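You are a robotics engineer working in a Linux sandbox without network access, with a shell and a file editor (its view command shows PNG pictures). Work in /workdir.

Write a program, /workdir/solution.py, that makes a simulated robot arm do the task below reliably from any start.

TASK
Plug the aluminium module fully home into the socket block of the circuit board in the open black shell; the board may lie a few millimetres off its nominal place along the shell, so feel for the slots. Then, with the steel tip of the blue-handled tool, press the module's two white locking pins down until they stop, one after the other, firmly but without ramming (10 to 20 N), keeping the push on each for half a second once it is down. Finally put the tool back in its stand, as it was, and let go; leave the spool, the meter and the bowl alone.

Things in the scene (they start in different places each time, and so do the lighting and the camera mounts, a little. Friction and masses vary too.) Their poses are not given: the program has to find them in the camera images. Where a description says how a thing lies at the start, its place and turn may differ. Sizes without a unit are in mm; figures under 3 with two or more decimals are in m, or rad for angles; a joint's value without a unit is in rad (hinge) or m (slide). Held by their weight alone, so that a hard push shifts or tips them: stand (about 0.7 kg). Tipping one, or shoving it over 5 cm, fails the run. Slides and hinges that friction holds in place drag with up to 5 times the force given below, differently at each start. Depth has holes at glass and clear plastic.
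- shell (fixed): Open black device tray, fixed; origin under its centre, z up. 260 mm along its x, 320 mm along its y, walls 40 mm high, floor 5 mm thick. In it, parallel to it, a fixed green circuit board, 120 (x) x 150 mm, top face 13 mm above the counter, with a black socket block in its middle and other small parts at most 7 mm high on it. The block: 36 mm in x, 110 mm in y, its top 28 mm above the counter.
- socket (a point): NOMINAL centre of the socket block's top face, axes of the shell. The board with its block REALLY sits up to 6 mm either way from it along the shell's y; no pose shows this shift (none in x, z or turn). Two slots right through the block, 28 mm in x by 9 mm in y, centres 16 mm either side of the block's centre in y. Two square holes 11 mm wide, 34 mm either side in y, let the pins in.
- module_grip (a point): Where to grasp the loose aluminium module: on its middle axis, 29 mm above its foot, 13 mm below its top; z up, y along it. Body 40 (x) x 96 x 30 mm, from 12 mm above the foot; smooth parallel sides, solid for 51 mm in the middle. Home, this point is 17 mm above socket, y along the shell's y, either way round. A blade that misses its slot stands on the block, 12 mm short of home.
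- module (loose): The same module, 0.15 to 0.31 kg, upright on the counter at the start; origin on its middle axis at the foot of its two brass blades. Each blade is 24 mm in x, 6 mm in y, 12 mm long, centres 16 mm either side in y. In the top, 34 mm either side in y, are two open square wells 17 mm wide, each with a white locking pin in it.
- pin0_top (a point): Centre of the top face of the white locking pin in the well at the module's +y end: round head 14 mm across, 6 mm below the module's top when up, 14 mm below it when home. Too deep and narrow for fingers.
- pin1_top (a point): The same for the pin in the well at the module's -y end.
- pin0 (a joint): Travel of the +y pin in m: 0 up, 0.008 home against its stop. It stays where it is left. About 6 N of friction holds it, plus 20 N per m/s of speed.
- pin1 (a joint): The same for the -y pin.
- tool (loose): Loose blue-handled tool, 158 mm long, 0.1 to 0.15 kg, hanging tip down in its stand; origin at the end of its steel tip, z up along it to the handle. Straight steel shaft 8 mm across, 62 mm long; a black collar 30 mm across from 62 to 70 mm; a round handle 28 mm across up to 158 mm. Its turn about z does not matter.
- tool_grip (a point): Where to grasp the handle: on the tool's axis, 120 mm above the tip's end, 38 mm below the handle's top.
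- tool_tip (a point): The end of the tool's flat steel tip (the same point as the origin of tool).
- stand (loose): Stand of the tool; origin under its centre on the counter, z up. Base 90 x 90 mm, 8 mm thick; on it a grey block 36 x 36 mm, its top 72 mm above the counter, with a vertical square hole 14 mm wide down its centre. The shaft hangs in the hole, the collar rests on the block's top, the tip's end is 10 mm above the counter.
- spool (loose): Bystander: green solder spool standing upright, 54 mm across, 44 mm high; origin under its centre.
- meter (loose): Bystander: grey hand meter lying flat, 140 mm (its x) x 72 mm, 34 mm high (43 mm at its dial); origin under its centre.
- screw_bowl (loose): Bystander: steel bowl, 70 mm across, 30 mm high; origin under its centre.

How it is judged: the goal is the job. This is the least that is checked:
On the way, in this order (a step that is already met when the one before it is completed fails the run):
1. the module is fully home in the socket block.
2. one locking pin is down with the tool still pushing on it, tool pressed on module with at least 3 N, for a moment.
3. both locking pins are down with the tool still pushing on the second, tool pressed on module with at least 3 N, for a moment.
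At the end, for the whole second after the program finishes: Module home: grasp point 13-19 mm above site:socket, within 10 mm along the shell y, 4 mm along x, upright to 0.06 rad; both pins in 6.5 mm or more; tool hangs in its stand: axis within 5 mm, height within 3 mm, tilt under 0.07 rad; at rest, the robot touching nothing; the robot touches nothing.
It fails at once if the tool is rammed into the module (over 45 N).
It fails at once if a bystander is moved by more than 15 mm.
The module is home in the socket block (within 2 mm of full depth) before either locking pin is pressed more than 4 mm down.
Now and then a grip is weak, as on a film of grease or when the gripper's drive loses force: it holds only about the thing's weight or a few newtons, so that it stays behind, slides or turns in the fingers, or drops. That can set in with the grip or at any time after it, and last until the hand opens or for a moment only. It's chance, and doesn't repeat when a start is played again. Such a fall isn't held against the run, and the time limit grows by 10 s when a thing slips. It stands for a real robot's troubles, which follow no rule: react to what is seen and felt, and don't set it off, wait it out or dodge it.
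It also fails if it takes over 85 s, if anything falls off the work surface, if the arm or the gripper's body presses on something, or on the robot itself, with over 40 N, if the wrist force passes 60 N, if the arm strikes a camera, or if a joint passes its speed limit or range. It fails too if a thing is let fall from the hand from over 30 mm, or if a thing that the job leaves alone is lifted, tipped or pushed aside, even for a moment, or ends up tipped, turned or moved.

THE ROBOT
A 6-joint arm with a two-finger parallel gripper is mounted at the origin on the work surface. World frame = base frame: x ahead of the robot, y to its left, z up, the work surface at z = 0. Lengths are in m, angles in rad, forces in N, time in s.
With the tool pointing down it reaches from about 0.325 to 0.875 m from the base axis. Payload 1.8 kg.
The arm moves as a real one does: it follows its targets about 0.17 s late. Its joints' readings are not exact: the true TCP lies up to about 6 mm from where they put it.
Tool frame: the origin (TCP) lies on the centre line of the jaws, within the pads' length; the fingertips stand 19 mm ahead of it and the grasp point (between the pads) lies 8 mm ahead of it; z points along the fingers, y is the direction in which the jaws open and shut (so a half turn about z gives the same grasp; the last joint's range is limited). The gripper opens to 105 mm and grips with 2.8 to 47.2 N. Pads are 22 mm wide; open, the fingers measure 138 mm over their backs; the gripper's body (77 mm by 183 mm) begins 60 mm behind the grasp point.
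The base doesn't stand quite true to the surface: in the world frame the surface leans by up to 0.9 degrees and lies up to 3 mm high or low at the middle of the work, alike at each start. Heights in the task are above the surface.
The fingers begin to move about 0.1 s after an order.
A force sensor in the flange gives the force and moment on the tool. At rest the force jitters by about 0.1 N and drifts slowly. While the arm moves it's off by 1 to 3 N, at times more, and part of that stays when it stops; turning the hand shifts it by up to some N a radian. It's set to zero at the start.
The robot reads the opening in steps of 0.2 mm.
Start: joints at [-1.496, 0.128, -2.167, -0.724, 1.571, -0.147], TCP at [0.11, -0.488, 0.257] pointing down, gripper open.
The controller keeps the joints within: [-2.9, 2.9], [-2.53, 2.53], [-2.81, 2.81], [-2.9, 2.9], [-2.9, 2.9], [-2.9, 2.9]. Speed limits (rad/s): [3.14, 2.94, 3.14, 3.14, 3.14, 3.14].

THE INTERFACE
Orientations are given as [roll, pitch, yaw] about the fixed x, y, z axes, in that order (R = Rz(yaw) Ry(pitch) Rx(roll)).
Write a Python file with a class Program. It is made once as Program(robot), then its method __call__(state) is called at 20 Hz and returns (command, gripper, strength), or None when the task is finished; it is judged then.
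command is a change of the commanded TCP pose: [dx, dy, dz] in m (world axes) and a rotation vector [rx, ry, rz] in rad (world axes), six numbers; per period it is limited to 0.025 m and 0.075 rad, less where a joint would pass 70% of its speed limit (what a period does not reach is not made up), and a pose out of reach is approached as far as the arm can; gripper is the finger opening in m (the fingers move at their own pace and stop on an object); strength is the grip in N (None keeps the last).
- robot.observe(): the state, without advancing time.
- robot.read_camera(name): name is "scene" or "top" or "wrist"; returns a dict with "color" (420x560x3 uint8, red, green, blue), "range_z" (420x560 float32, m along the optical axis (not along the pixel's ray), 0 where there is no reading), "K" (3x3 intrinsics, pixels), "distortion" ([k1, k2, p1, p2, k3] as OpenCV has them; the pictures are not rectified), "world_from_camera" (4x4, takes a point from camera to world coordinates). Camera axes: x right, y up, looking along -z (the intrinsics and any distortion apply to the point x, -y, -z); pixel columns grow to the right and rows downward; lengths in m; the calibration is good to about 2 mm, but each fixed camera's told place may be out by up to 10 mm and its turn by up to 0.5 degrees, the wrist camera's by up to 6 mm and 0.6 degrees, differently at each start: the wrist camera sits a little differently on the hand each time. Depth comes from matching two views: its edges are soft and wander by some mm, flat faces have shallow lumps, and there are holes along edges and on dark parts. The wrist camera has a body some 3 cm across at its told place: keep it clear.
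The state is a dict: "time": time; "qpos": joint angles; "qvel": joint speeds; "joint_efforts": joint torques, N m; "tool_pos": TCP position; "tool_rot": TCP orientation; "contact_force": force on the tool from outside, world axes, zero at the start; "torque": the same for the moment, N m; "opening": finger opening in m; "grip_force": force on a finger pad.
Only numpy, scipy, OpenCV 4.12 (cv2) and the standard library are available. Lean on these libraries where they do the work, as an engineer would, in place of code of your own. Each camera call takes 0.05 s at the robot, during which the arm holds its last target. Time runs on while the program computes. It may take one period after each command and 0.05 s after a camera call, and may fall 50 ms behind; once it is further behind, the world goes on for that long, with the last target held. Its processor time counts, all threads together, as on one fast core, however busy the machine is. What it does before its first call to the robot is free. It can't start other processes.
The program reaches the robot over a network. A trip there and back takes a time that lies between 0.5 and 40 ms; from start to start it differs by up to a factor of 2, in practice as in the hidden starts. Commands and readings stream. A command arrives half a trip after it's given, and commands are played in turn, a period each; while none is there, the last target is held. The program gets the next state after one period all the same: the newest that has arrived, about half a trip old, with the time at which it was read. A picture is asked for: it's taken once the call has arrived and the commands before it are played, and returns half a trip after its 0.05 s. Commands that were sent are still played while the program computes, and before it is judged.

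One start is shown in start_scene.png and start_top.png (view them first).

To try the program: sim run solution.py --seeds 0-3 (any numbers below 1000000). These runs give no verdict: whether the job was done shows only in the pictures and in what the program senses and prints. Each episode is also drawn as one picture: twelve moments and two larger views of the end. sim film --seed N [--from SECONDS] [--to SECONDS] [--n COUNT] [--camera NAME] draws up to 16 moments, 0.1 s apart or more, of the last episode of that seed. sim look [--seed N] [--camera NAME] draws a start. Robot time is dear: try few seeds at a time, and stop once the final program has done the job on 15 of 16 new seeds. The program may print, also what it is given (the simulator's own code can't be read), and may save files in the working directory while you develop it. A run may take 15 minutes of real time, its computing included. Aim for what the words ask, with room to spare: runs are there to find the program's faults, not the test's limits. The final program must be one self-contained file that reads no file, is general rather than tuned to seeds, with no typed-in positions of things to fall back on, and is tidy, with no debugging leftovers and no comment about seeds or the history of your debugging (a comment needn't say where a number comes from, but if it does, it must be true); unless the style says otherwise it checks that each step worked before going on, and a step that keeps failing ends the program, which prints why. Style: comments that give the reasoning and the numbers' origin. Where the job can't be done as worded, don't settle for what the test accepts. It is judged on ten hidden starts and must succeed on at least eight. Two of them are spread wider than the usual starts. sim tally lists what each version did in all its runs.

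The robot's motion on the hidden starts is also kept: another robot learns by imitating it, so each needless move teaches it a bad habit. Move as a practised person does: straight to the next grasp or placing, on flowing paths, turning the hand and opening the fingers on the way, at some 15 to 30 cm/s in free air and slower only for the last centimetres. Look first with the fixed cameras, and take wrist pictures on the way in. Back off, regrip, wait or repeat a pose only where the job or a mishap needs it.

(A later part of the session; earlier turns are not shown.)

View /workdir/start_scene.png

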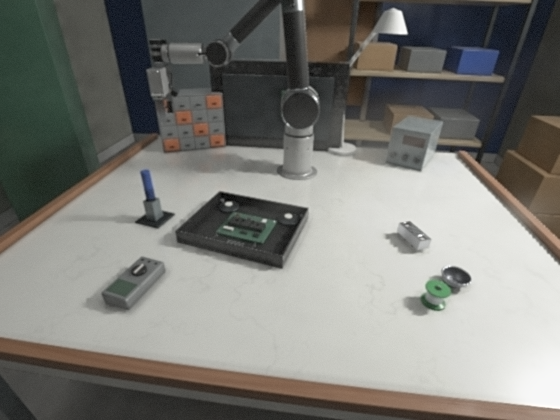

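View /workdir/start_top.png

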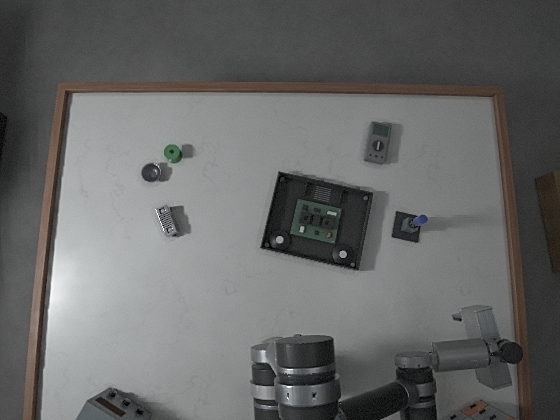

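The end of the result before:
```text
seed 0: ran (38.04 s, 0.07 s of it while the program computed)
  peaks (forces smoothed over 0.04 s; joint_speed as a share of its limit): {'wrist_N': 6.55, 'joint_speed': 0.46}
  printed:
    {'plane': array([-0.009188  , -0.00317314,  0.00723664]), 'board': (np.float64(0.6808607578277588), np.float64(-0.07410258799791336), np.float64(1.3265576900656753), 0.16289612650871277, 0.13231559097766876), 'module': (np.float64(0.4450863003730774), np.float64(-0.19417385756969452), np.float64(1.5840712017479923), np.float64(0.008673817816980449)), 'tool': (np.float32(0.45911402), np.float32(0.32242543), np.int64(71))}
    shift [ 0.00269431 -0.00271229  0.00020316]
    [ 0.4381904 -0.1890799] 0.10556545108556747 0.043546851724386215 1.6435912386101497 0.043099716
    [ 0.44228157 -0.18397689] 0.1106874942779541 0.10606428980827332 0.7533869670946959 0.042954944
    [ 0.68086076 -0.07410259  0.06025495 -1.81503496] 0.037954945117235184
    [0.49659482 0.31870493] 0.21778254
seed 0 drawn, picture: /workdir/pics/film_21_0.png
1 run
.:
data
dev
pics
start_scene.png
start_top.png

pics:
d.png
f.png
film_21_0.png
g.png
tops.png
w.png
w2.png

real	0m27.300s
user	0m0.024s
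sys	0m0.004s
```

```bash
cd /workdir; cat > dev/m.py <<'E'
import pickle,sys,cv2,numpy as np
log,shots,sh=pickle.load(open(sys.argv[1],'rb'));ims=[]
for i,(t,s,*_) in enumerate(shots):
    im=s['color'][...,::-1].copy();cv2.putText(im,f'{i} {t}',(5,20),0,.7,(0,0,255),2);ims.append(im)
while len(ims)%4:ims.append(ims[0]*0)
rows=[np.hstack(ims[i:i+4]) for i in range(0,len(ims),4)]
cv2.imwrite('pics/m0.png',np.vstack(rows[:4]));len(rows)>4 and cv2.imwrite('pics/m1.png',np.vstack(rows[4:]))
E
python3 dev/m.py data/ex0.pkl
```

View /workdir/pics/m0.png

View /workdir/pics/m1.png

View /workdir/pics/film_21_0.png

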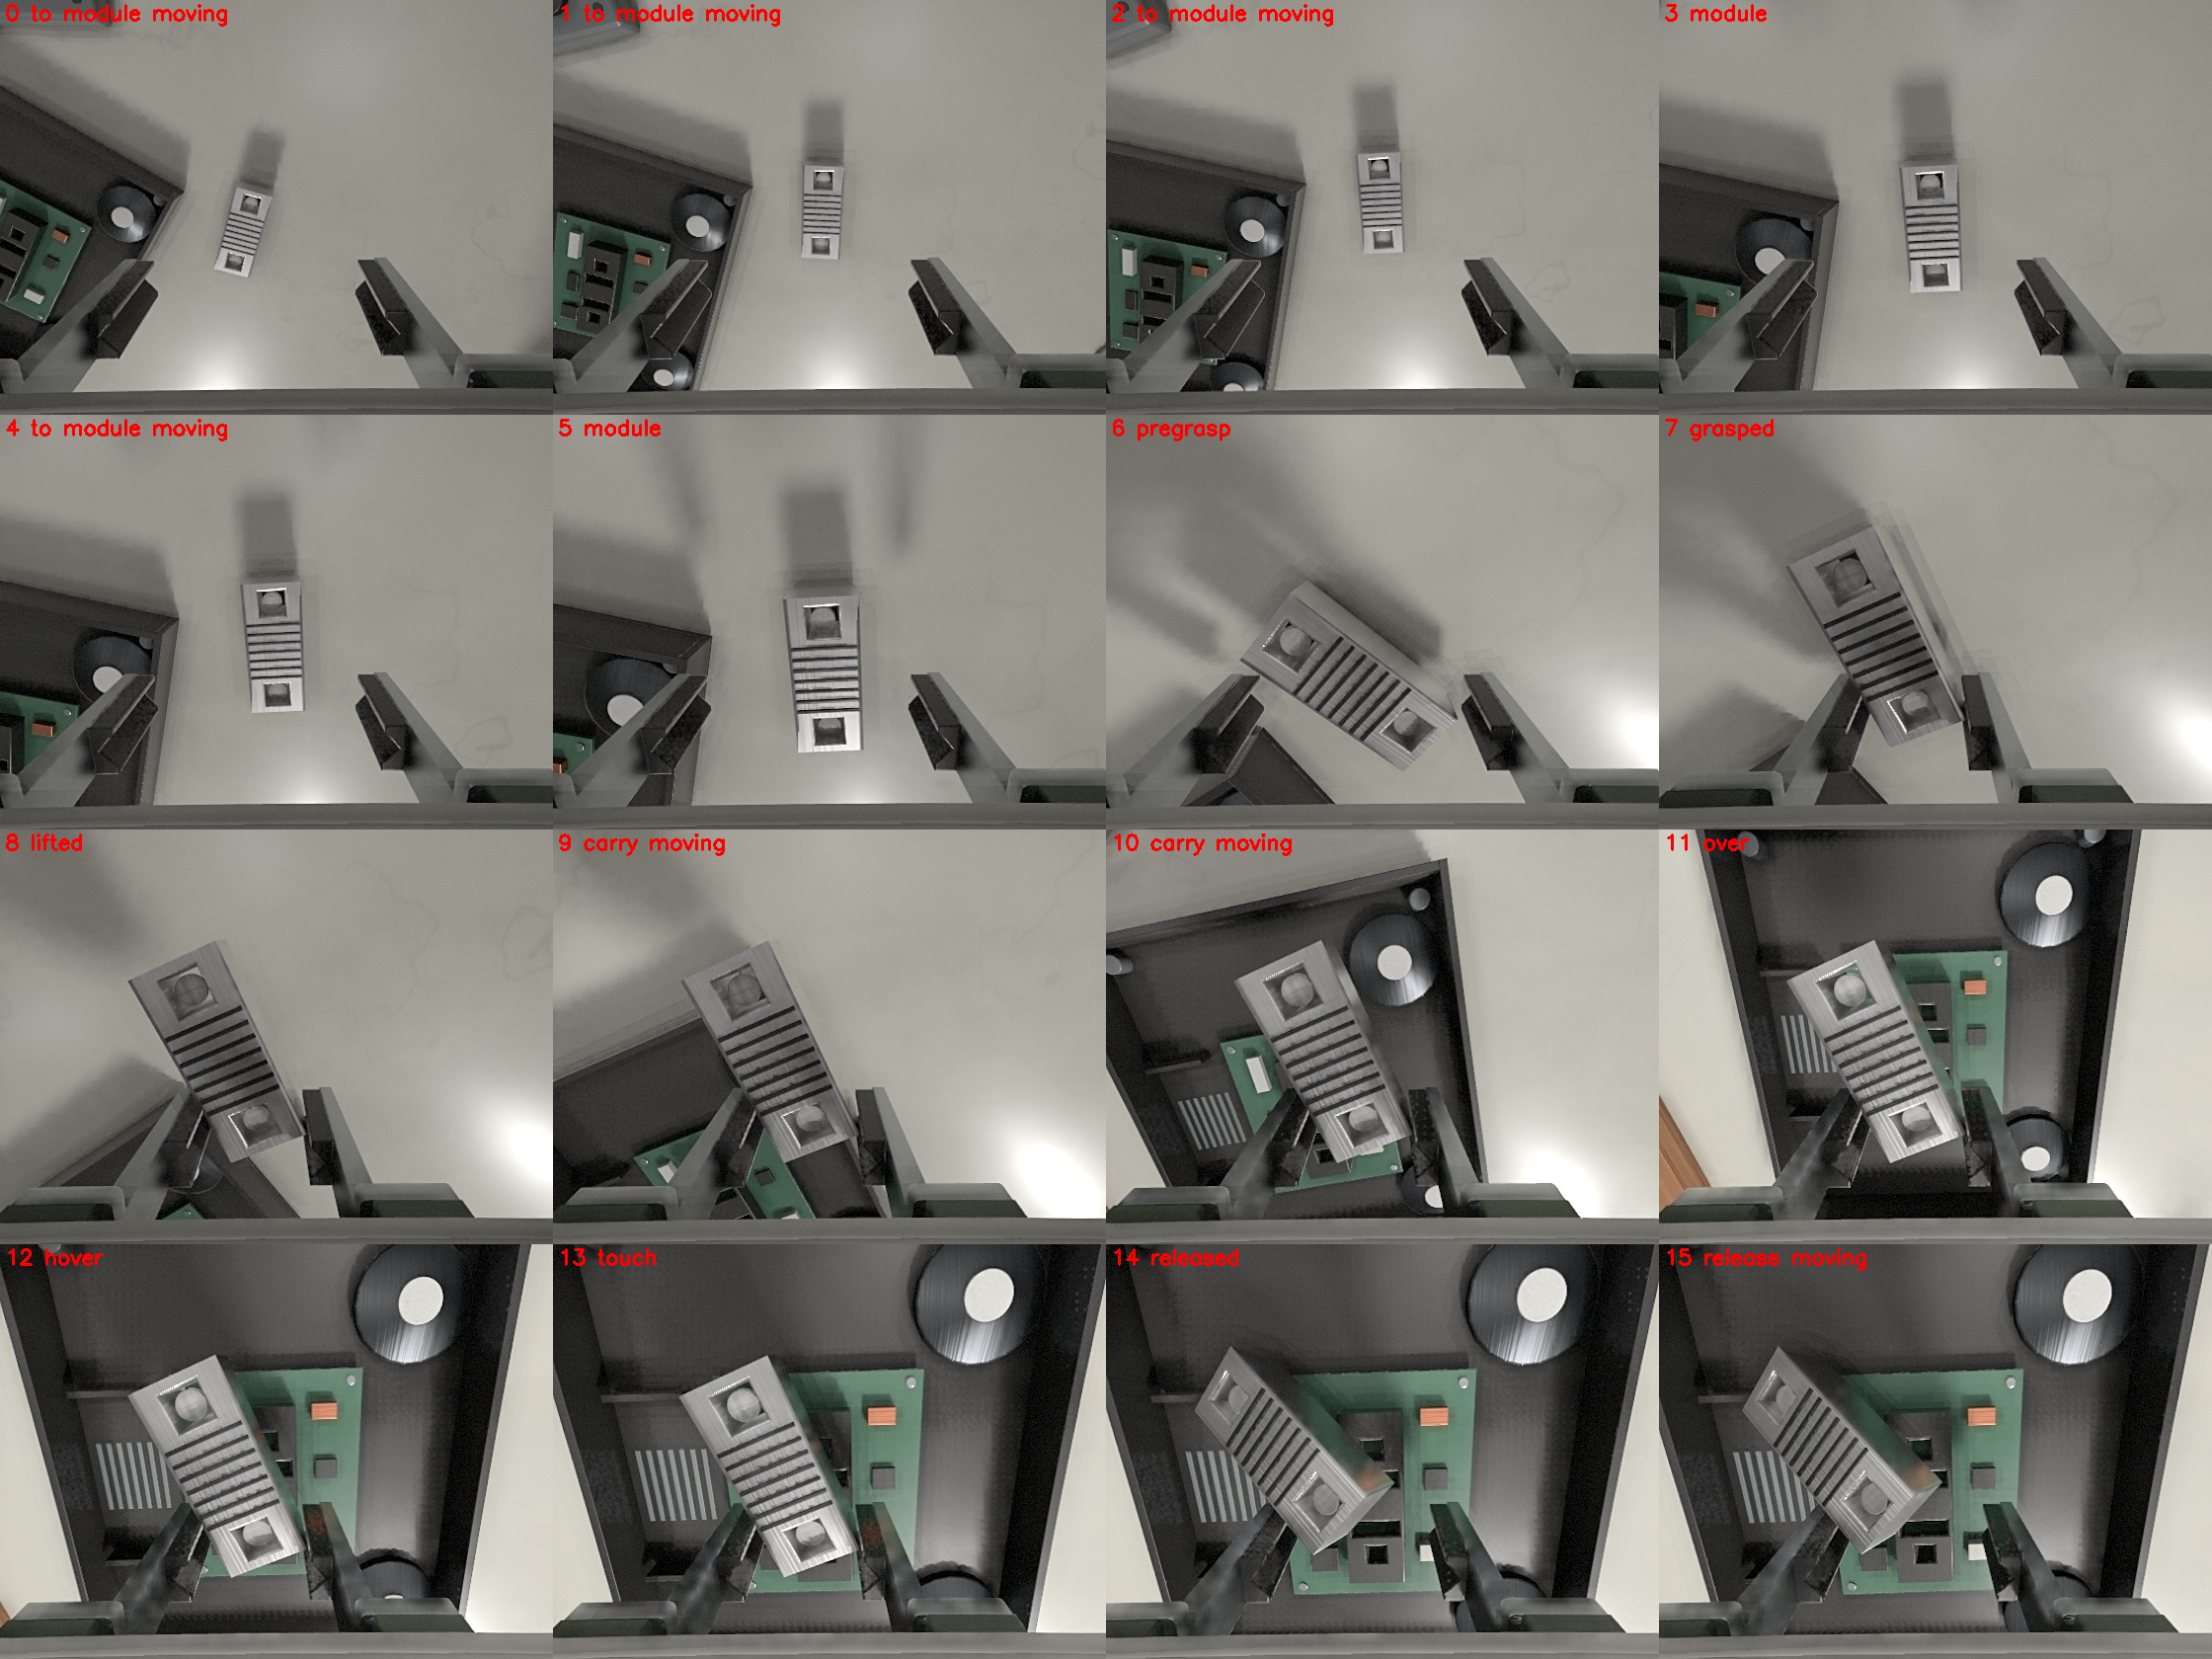

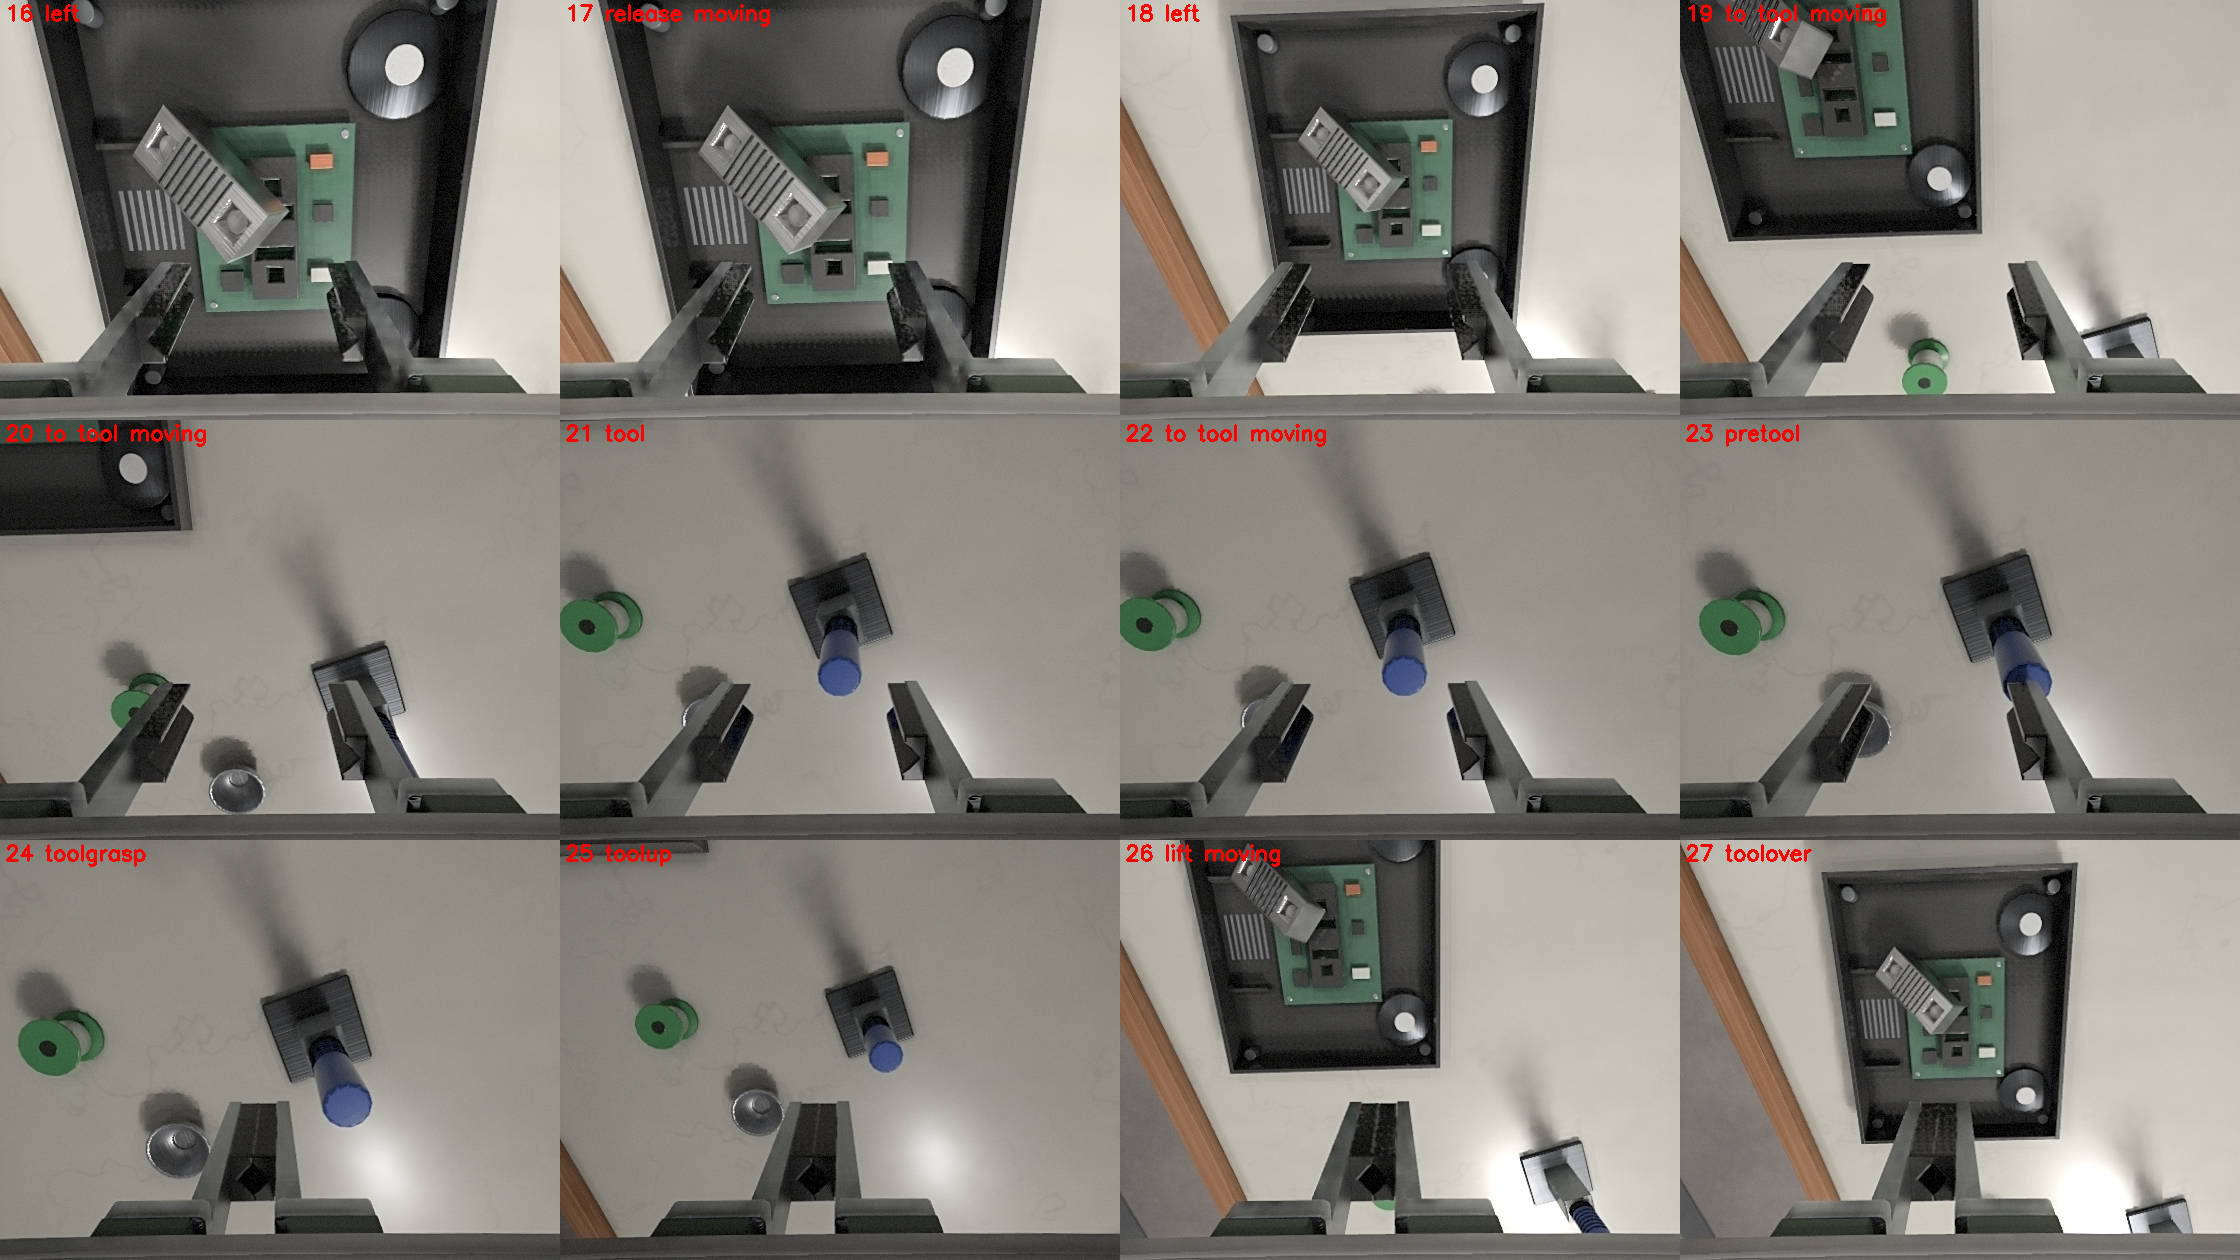

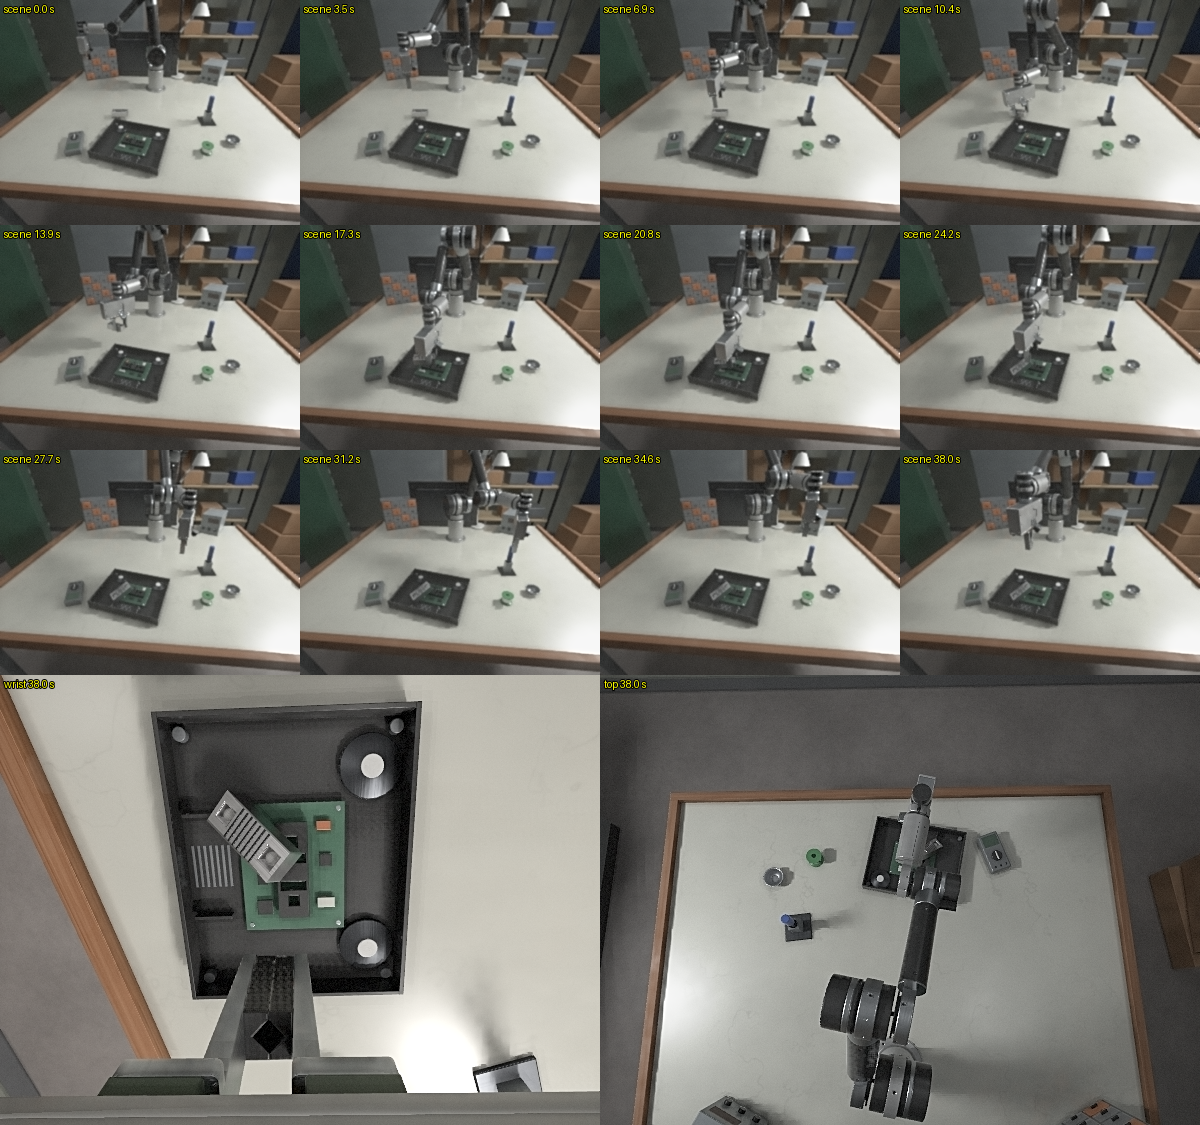

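```bash
cd /workdir; cat > dev/d.py <<'E'
import pickle
from core import *
np.set_printoptions(precision=2,suppress=True,linewidth=200)
log,shots,sh=pickle.load(open('data/ex0.pkl','rb'))
for i,(st,p,tag) in enumerate(log):
    if i%10==0 or tag in('close','touch') and i%2==0 and st['time']<23: print(f"{st['time']:.2f}",tag,(p[:3]*1e3).round(1),(st['tool_pos']-p[:3])*1e3,st['contact_force'],round(st['opening']*1e3,1),round(st['grip_force'],1))
def view(i):
    v=View('wrist',shots[i][1]);v.t+=Rotation.from_euler('xyz',shots[i][3]['tool_rot']).apply(sh);return v
def ortho(v,c,yaw,hx,hy,res):
    y,x=np.mgrid[-hy:hy:res,-hx:hx:res];P=np.dstack([x,y,0*x])@rot_z(yaw).T+c
    uv=v.project(P);Z=v.cloud()[...,2];Z[v.depth==0]=-1
    h=cv2.applyColorMap(np.clip((sample(Z,uv)-c[2]+.02)/.03*255,0,255).astype(np.uint8),cv2.COLORMAP_TURBO)
    return np.hstack([sample(v.color,uv)[...,::-1],h])
cv2.imwrite('pics/o.png',np.vstack([ortho(view(i),np.array([.4382,-.189,.043]),1.6436,.06,.03,.00015) for i in (2,4,5)]))
print([ (round(s[3]['time'],2),round(s[2]['time'],2)) for s in shots[:5]])
E
python3 dev/d.py
```

View /workdir/pics/o.png

```text
0.00 to module [ 110.1 -487.2  256.6] [-0.1  -0.07  0.  ] [0. 0. 0.] 105.3 0.0
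0.72 to module [ 185.8 -438.3  254.9] [-56.97 -36.83   0.18] [-1.7  -0.58 -0.32] 104.9 0.0
1.22 to module [ 352.7 -330.5  251.1] [-78.12 -52.4    3.81] [-1.33  0.35 -1.01] 104.9 0.0
1.72 to module [ 400. -300.  250.] [-10.26  -2.79   0.4 ] [-3.43  0.92 -0.24] 104.9 0.0
2.22 to module [ 402.1 -295.1  247.7] [-1.94 -4.4   2.8 ] [-4.8  -0.29 -0.23] 104.9 0.0
2.72 to module [ 410.6 -275.1  238.2] [ -3.4  -13.25   8.3 ] [-3.55  0.67 -0.68] 104.9 0.0
3.22 to module [ 424.  -243.8  223.4] [ -5.1  -17.71  10.43] [-2.23 -0.55  0.56] 104.9 0.0
3.80 to module [ 436.7 -213.8  209.3] [ -3.69 -14.74   9.07] [-0.17 -0.42  0.28] 104.9 0.0
4.38 to module [ 443.9 -197.   201.3] [-0.84 -6.24  4.4 ] [ 0.49 -0.38 -0.28] 104.9 0.0
4.88 to module [ 445.1 -194.2  200. ] [-0.02 -0.95  1.15] [ 1.29 -0.52 -0.02] 104.9 0.0
5.38 to module [ 445.1 -194.2  199.9] [ 0.05 -0.55  1.05] [ 1.61 -0.45  0.1 ] 104.9 0.0
5.97 to module [ 445.1 -194.2  143.9] [-0.29 -0.28 28.85] [ 1.95 -0.49  0.4 ] 104.9 0.0
6.47 to module [ 445.1 -194.2  120. ] [-0.82  0.06  0.88] [ 0.98 -0.35 -0.07] 104.9 0.0
7.06 to module [ 445.1 -194.2  118.2] [ 0.19 -0.59  3.1 ] [ 1.45 -0.04 -0.05] 104.9 0.0
7.64 to module [ 445.1 -194.2   76.7] [-0.01 -0.44 20.72] [ 1.55 -0.25  0.36] 104.9 0.0
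8.14 to module [ 445.1 -194.2   70. ] [-0.18 -0.34  0.87] [ 1.41 -0.29  0.6 ] 104.9 0.0
8.72 to module [ 444.8 -193.1   66.7] [ 0.37 -1.57  4.51] [ 1.72 -0.27  0.29] 104.9 0.0
9.22 to module [ 442.6 -185.    41.3] [ 1.71 -5.1  13.92] [ 3.7  -2.64 -0.56] 104.9 0.0
9.72 to module [ 442.3 -184.    38. ] [ 0.13 -0.87  0.96] [ 5.54 -5.06 -0.15] 104.9 0.0
9.93 close [ 442.3 -184.    38. ] [ 0.18 -0.7   1.08] [ 6.23 -5.16  0.17] 104.9 0.0
10.11 close [ 442.3 -184.    38. ] [ 0.14 -0.6   1.06] [ 5.46 -5.04  0.48] 104.9 0.0
10.21 close [ 442.3 -184.    38. ] [ 0.14 -0.59  1.05] [ 5.87 -5.09  0.19] 98.5 0.0
10.31 close [ 442.3 -184.    38. ] [ 0.05 -0.49  1.  ] [ 5.45 -4.56 -0.04] 81.2 0.4
10.41 close [ 442.3 -184.    38. ] [ 0.09 -0.55  1.05] [ 5.93 -5.93  0.89] 62.3 1.0
10.51 close [ 442.3 -184.    38. ] [ 0.07 -0.5   1.01] [ 5.97 -4.66 -0.88] 47.8 40.7
10.61 close [ 442.3 -184.    38. ] [ 0.05 -0.51  1.01] [ 5.47 -5.13 -1.12] 47.8 40.7
10.71 close [ 442.3 -184.    38. ] [ 0.05 -0.51  1.  ] [ 5.55 -5.01 -1.17] 47.8 40.7
10.81 close [ 442.3 -184.    38. ] [ 0.05 -0.52  1.01] [ 5.63 -4.99 -0.78] 47.8 40.7
10.91 close [ 442.3 -184.    38. ] [ 0.05 -0.51  1.01] [ 6.   -4.95 -0.88] 47.8 40.7
11.01 close [ 442.3 -184.    38. ] [ 0.04 -0.5   1.  ] [ 5.66 -4.96 -0.95] 47.8 40.7
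11.11 close [ 442.3 -184.    38. ] [ 0.05 -0.5   1.01] [ 5.36 -4.85 -0.93] 47.8 40.7
11.21 close [ 442.3 -184.    38. ] [ 0.05 -0.49  0.99] [ 5.67 -4.93 -1.  ] 47.8 40.7
11.31 close [ 442.3 -184.    38. ] [ 0.09 -0.53  0.91] [ 5.27 -4.35  2.48] 47.8 40.7
11.41 close [ 442.3 -184.    38. ] [ 0.15 -0.53  0.9 ] [ 5.52 -4.27  3.69] 47.8 40.8
11.89 lift [ 442.3 -184.    56.8] [  0.09  -0.53 -17.85] [ 6.17 -5.84 -0.56] 47.8 40.7
12.39 lift [ 442.3 -184.   115.8] [ -0.44  -0.2  -23.52] [ 5.42 -4.47 -3.27] 47.8 40.7
12.89 lift [ 442.3 -184.   118. ] [-1.62  0.53 -1.32] [ 5.71 -4.97 -2.9 ] 47.8 40.7
13.47 carry [ 447.5 -181.6  118. ] [-4.98 -3.    0.86] [ 4.91 -5.43 -2.96] 47.8 40.7
13.97 carry [ 494.7 -159.8  118. ] [-27.8  -14.09   3.12] [ 4.12 -4.59 -1.18] 47.8 40.7
14.56 carry [ 579.4 -120.8  118. ] [-32.27 -15.14   0.8 ] [ 5.29 -3.31 -2.69] 47.8 40.7
15.14 carry [653.6 -86.7 118. ] [-23.3  -10.51   0.21] [ 3.3  -1.42 -2.99] 47.8 40.7
15.64 carry [680.4 -74.3 118. ] [-7.57 -3.63  0.56] [ 4.1  -1.68 -3.  ] 47.8 40.7
16.14 carry [680.9 -74.1 118. ] [ 0.   -0.64  1.12] [ 3.04 -1.07 -2.76] 47.8 40.7
16.73 carry [680.9 -74.1 108.5] [-0.17 -0.45  9.35] [ 2.98 -0.82 -2.8 ] 47.8 40.7
17.23 carry [680.9 -74.1  79. ] [ 1.96 -0.92 13.21] [ 3.3  -1.76 -2.86] 47.8 40.7
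17.73 carry [680.9 -74.1  78. ] [ 0.41 -0.58  1.44] [ 2.62 -1.38 -3.16] 47.8 40.7
17.93 touch [680.9 -74.1  77.7] [ 0.25 -0.54  1.6 ] [ 2.88 -1.33 -2.94] 47.8 40.7
18.11 touch [680.9 -74.1  77.1] [ 0.18 -0.54  2.15] [ 3.07 -1.36 -2.93] 47.8 40.7
18.21 touch [680.9 -74.1  76.5] [ 0.26 -0.54  2.77] [ 2.65 -1.39 -2.75] 47.8 40.7
18.31 touch [680.9 -74.1  75.9] [ 0.13 -0.52  2.48] [ 3.06 -1.84 -2.4 ] 47.8 40.7
18.41 touch [680.9 -74.1  75.3] [-0.01 -0.5   2.09] [ 3.18 -1.63 -2.52] 47.8 40.7
18.51 touch [680.9 -74.1  74.7] [-0.02 -0.49  2.07] [ 3.03 -1.32 -2.35] 47.8 40.7
18.61 touch [680.9 -74.1  74.1] [ 0.02 -0.5   2.21] [ 2.89 -1.67 -2.41] 47.8 40.7
18.71 touch [680.9 -74.1  73.5] [ 0.04 -0.51  2.3 ] [ 3.16 -1.16 -2.35] 47.8 40.7
18.81 touch [680.9 -74.1  72.9] [ 0.04 -0.49  2.32] [ 3.33 -1.14 -2.34] 47.8 40.7
18.91 touch [680.9 -74.1  72.3] [ 0.03 -0.5   2.3 ] [ 3.49 -1.51 -2.61] 47.8 40.7
19.01 touch [680.9 -74.1  71.7] [ 0.03 -0.49  2.3 ] [ 3.06 -1.53 -2.98] 47.8 40.7
19.11 touch [680.9 -74.1  71.1] [ 0.   -0.49  2.28] [ 3.36 -1.7  -2.37] 47.8 40.7
19.21 touch [680.9 -74.1  70.5] [-0.02 -0.47  2.27] [ 3.13 -1.34 -2.74] 47.8 40.7
19.31 touch [680.9 -74.1  69.9] [-0.02 -0.47  2.26] [ 3.11 -1.31 -2.71] 47.8 40.7
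19.41 touch [680.9 -74.1  69.3] [-0.04 -0.48  2.24] [ 2.96 -1.28 -2.61] 47.8 40.7
19.51 touch [680.9 -74.1  68.7] [-0.03 -0.49  2.27] [ 3.26 -1.51 -2.58] 47.8 40.7
19.61 touch [680.9 -74.1  68.1] [-0.07 -0.46  2.23] [ 3.43 -0.9  -2.79] 47.8 40.7
19.71 touch [680.9 -74.1  67.5] [-0.1  -0.46  2.2 ] [ 3.06 -1.11 -2.1 ] 47.8 40.7
19.81 touch [680.9 -74.1  66.9] [-0.11 -0.47  2.21] [ 3.62 -1.15 -2.6 ] 47.8 40.7
19.91 touch [680.9 -74.1  66.3] [-0.14 -0.46  2.17] [ 3.18 -1.31 -2.52] 47.8 40.7
20.01 touch [680.9 -74.1  65.7] [-0.16 -0.44  2.15] [ 2.96 -1.08 -2.7 ] 47.8 40.7
20.11 touch [680.9 -74.1  65.1] [-0.18 -0.44  2.15] [ 3.58 -1.42 -2.4 ] 47.8 40.7
20.21 touch [680.9 -74.1  64.5] [-0.22 -0.44  2.11] [ 3.13 -0.98 -2.54] 47.8 40.7
20.31 touch [680.9 -74.1  63.9] [-0.25 -0.45  2.08] [ 3.02 -0.87 -2.57] 47.8 40.7
20.41 touch [680.9 -74.1  63.3] [-0.28 -0.43  2.05] [ 2.94 -0.94 -2.4 ] 47.8 40.7
20.51 touch [680.9 -74.1  62.7] [-0.31 -0.42  2.05] [ 3.44 -1.27 -2.75] 47.8 40.7
20.61 touch [680.9 -74.1  62.1] [-0.34 -0.42  2.02] [ 3.5  -1.25 -2.52] 47.8 40.7
20.71 touch [680.9 -74.1  61.5] [-0.36 -0.39  2.  ] [ 3.47 -0.99 -2.95] 47.8 40.7
20.81 touch [680.9 -74.1  60.9] [-0.39 -0.41  1.97] [ 2.93 -1.23 -2.32] 47.8 40.7
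20.91 touch [680.9 -74.1  60.3] [-0.26 -0.44  2.19] [ 2.91 -0.87 -0.05] 47.8 40.7
21.01 touch [680.9 -74.1  60.3] [-0.02 -0.48  2.07] [ 2.66 -0.44  2.16] 47.8 40.8
21.11 touch [680.9 -74.1  60.3] [ 0.2  -0.52  1.93] [ 2.56 -0.29  5.68] 47.8 40.8
21.21 touch [680.9 -74.1  60.3] [ 0.3  -0.49  1.85] [2.16 0.06 6.42] 47.8 40.8
21.31 touch [680.9 -74.1  60.3] [ 0.29 -0.52  1.84] [1.99 0.09 6.31] 47.8 40.8
21.41 touch [680.9 -74.1  60.3] [ 0.29 -0.52  1.83] [1.73 0.65 6.96] 47.8 40.8
21.51 touch [680.9 -74.1  60.3] [ 0.27 -0.5   1.83] [1.95 0.38 6.61] 47.8 40.8
21.61 touch [680.9 -74.1  60.3] [ 0.3  -0.53  1.85] [1.95 0.27 6.44] 47.8 40.8
21.71 touch [680.9 -74.1  60.3] [ 0.29 -0.52  1.83] [2.13 0.29 6.44] 47.8 40.8
21.81 touch [680.9 -74.1  60.3] [ 0.29 -0.52  1.82] [1.97 0.15 6.55] 47.8 40.8
21.91 touch [680.9 -74.1  60.3] [ 0.29 -0.52  1.83] [2.14 0.23 6.64] 47.8 40.8
22.39 release [680.9 -74.1  60.3] [-0.15 -0.45  0.64] [ 3.43 -0.86  0.22] 69.1 0.2
22.89 release [680.9 -74.1  60.3] [-0.2  -0.45  0.51] [ 3.43 -0.91  0.51] 69.9 0.0
23.48 release [680.9 -74.1  80. ] [ -1.74  -0.12 -20.77] [ 3.32 -1.57 -0.2 ] 69.9 0.0
24.07 release [680.9 -74.1 110. ] [ 0.71 -0.62 -4.93] [ 2.67 -0.81 -0.31] 69.9 0.0
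24.65 release [680.9 -74.1 111.2] [ 0.01 -0.51 -0.45] [ 3.05 -1.44  0.26] 69.9 0.0
25.23 release [680.9 -74.1 189. ] [  0.95  -0.71 -36.55] [ 3.95 -2.45  0.34] 69.9 0.0
25.73 release [680.9 -74.1 210. ] [ 0.35 -0.57  0.94] [ 2.91 -1.26  0.87] 69.9 0.0
26.32 to tool [677.7 -68.4 210. ] [ 3.15 -6.17  0.61] [ 3.12 -1.42  0.12] 69.9 0.0
26.82 to tool [638.6   1.4 210. ] [ 24.63 -44.     1.06] [ 2.48 -2.05  0.08] 69.9 0.0
27.40 to tool [561.7 139.  210. ] [ 27.87 -48.72   2.15] [ 2.46 -0.07  0.27] 69.9 0.0
27.98 to tool [489.6 267.8 210. ] [ 21.33 -37.35   2.02] [ 2.62 -0.44 -0.19] 69.9 0.0
28.48 to tool [460.1 320.6 210. ] [  8.13 -16.91   1.3 ] [ 2.6  -1.43  0.06] 69.9 0.0
28.98 to tool [459.1 322.4 210. ] [-0.02 -0.92  1.64] [ 3.31 -1.32  0.05] 69.9 0.0
29.57 to tool [467.8 321.6 204.8] [-7.64  0.78  5.75] [ 2.76 -1.63  0.22] 69.9 0.0
30.15 to tool [493.9 319.  189.4] [-11.37   1.31   7.62] [ 2.56 -1.42  0.64] 69.9 0.0
30.65 to tool [496.6 318.7 187.8] [-0.09 -0.51  1.1 ] [ 3.26 -1.09  0.26] 69.9 0.0
31.23 close [496.6 318.7 187.8] [ 0.06 -0.45  1.24] [ 3.43 -0.83  0.37] 46.2 0.0
31.73 close [496.6 318.7 187.8] [-0.06 -0.51  0.34] [ 3.36 -1.02  0.59] 0.4 0.0
32.32 lift [496.6 318.7 192.7] [-0.06 -0.52 -4.59] [ 3.18 -1.15  0.33] 0.4 0.0
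32.82 lift [496.6 318.7 258.9] [  0.79  -0.1  -35.65] [ 3.33 -1.56  0.47] 0.4 0.0
33.32 lift [496.6 318.7 272.8] [ 0.43 -0.27 -0.31] [ 3.51 -1.46  0.34] 0.4 0.0
33.90 lift [499.2 313.1 272.8] [-2.47  4.91  0.83] [ 3.63 -1.36  0.06] 0.4 0.0
34.40 lift [531.7 243.9 272.8] [-18.5   43.22   3.21] [ 2.86 -0.97 -0.16] 0.4 0.0
34.90 lift [595.6 107.6 272.8] [-35.22  69.11   3.3 ] [1.5  0.   0.32] 0.4 0.0
35.49 lift [655.5 -20.  272.8] [-18.65  34.09   4.01] [ 3.51 -3.17  0.46] 0.4 0.0
35.99 lift [680.  -72.3 272.8] [-7.46 14.85  0.07] [ 3.27 -1.73  0.23] 0.4 0.0
36.49 lift [680.9 -74.1 272.8] [-0.01 -0.18  1.25] [ 2.62 -1.17 -0.17] 0.4 0.0
[(3.47, 3.55), (4.15, 4.23), (5.78, 5.87), (6.87, 6.96), (7.36, 7.44)]
```

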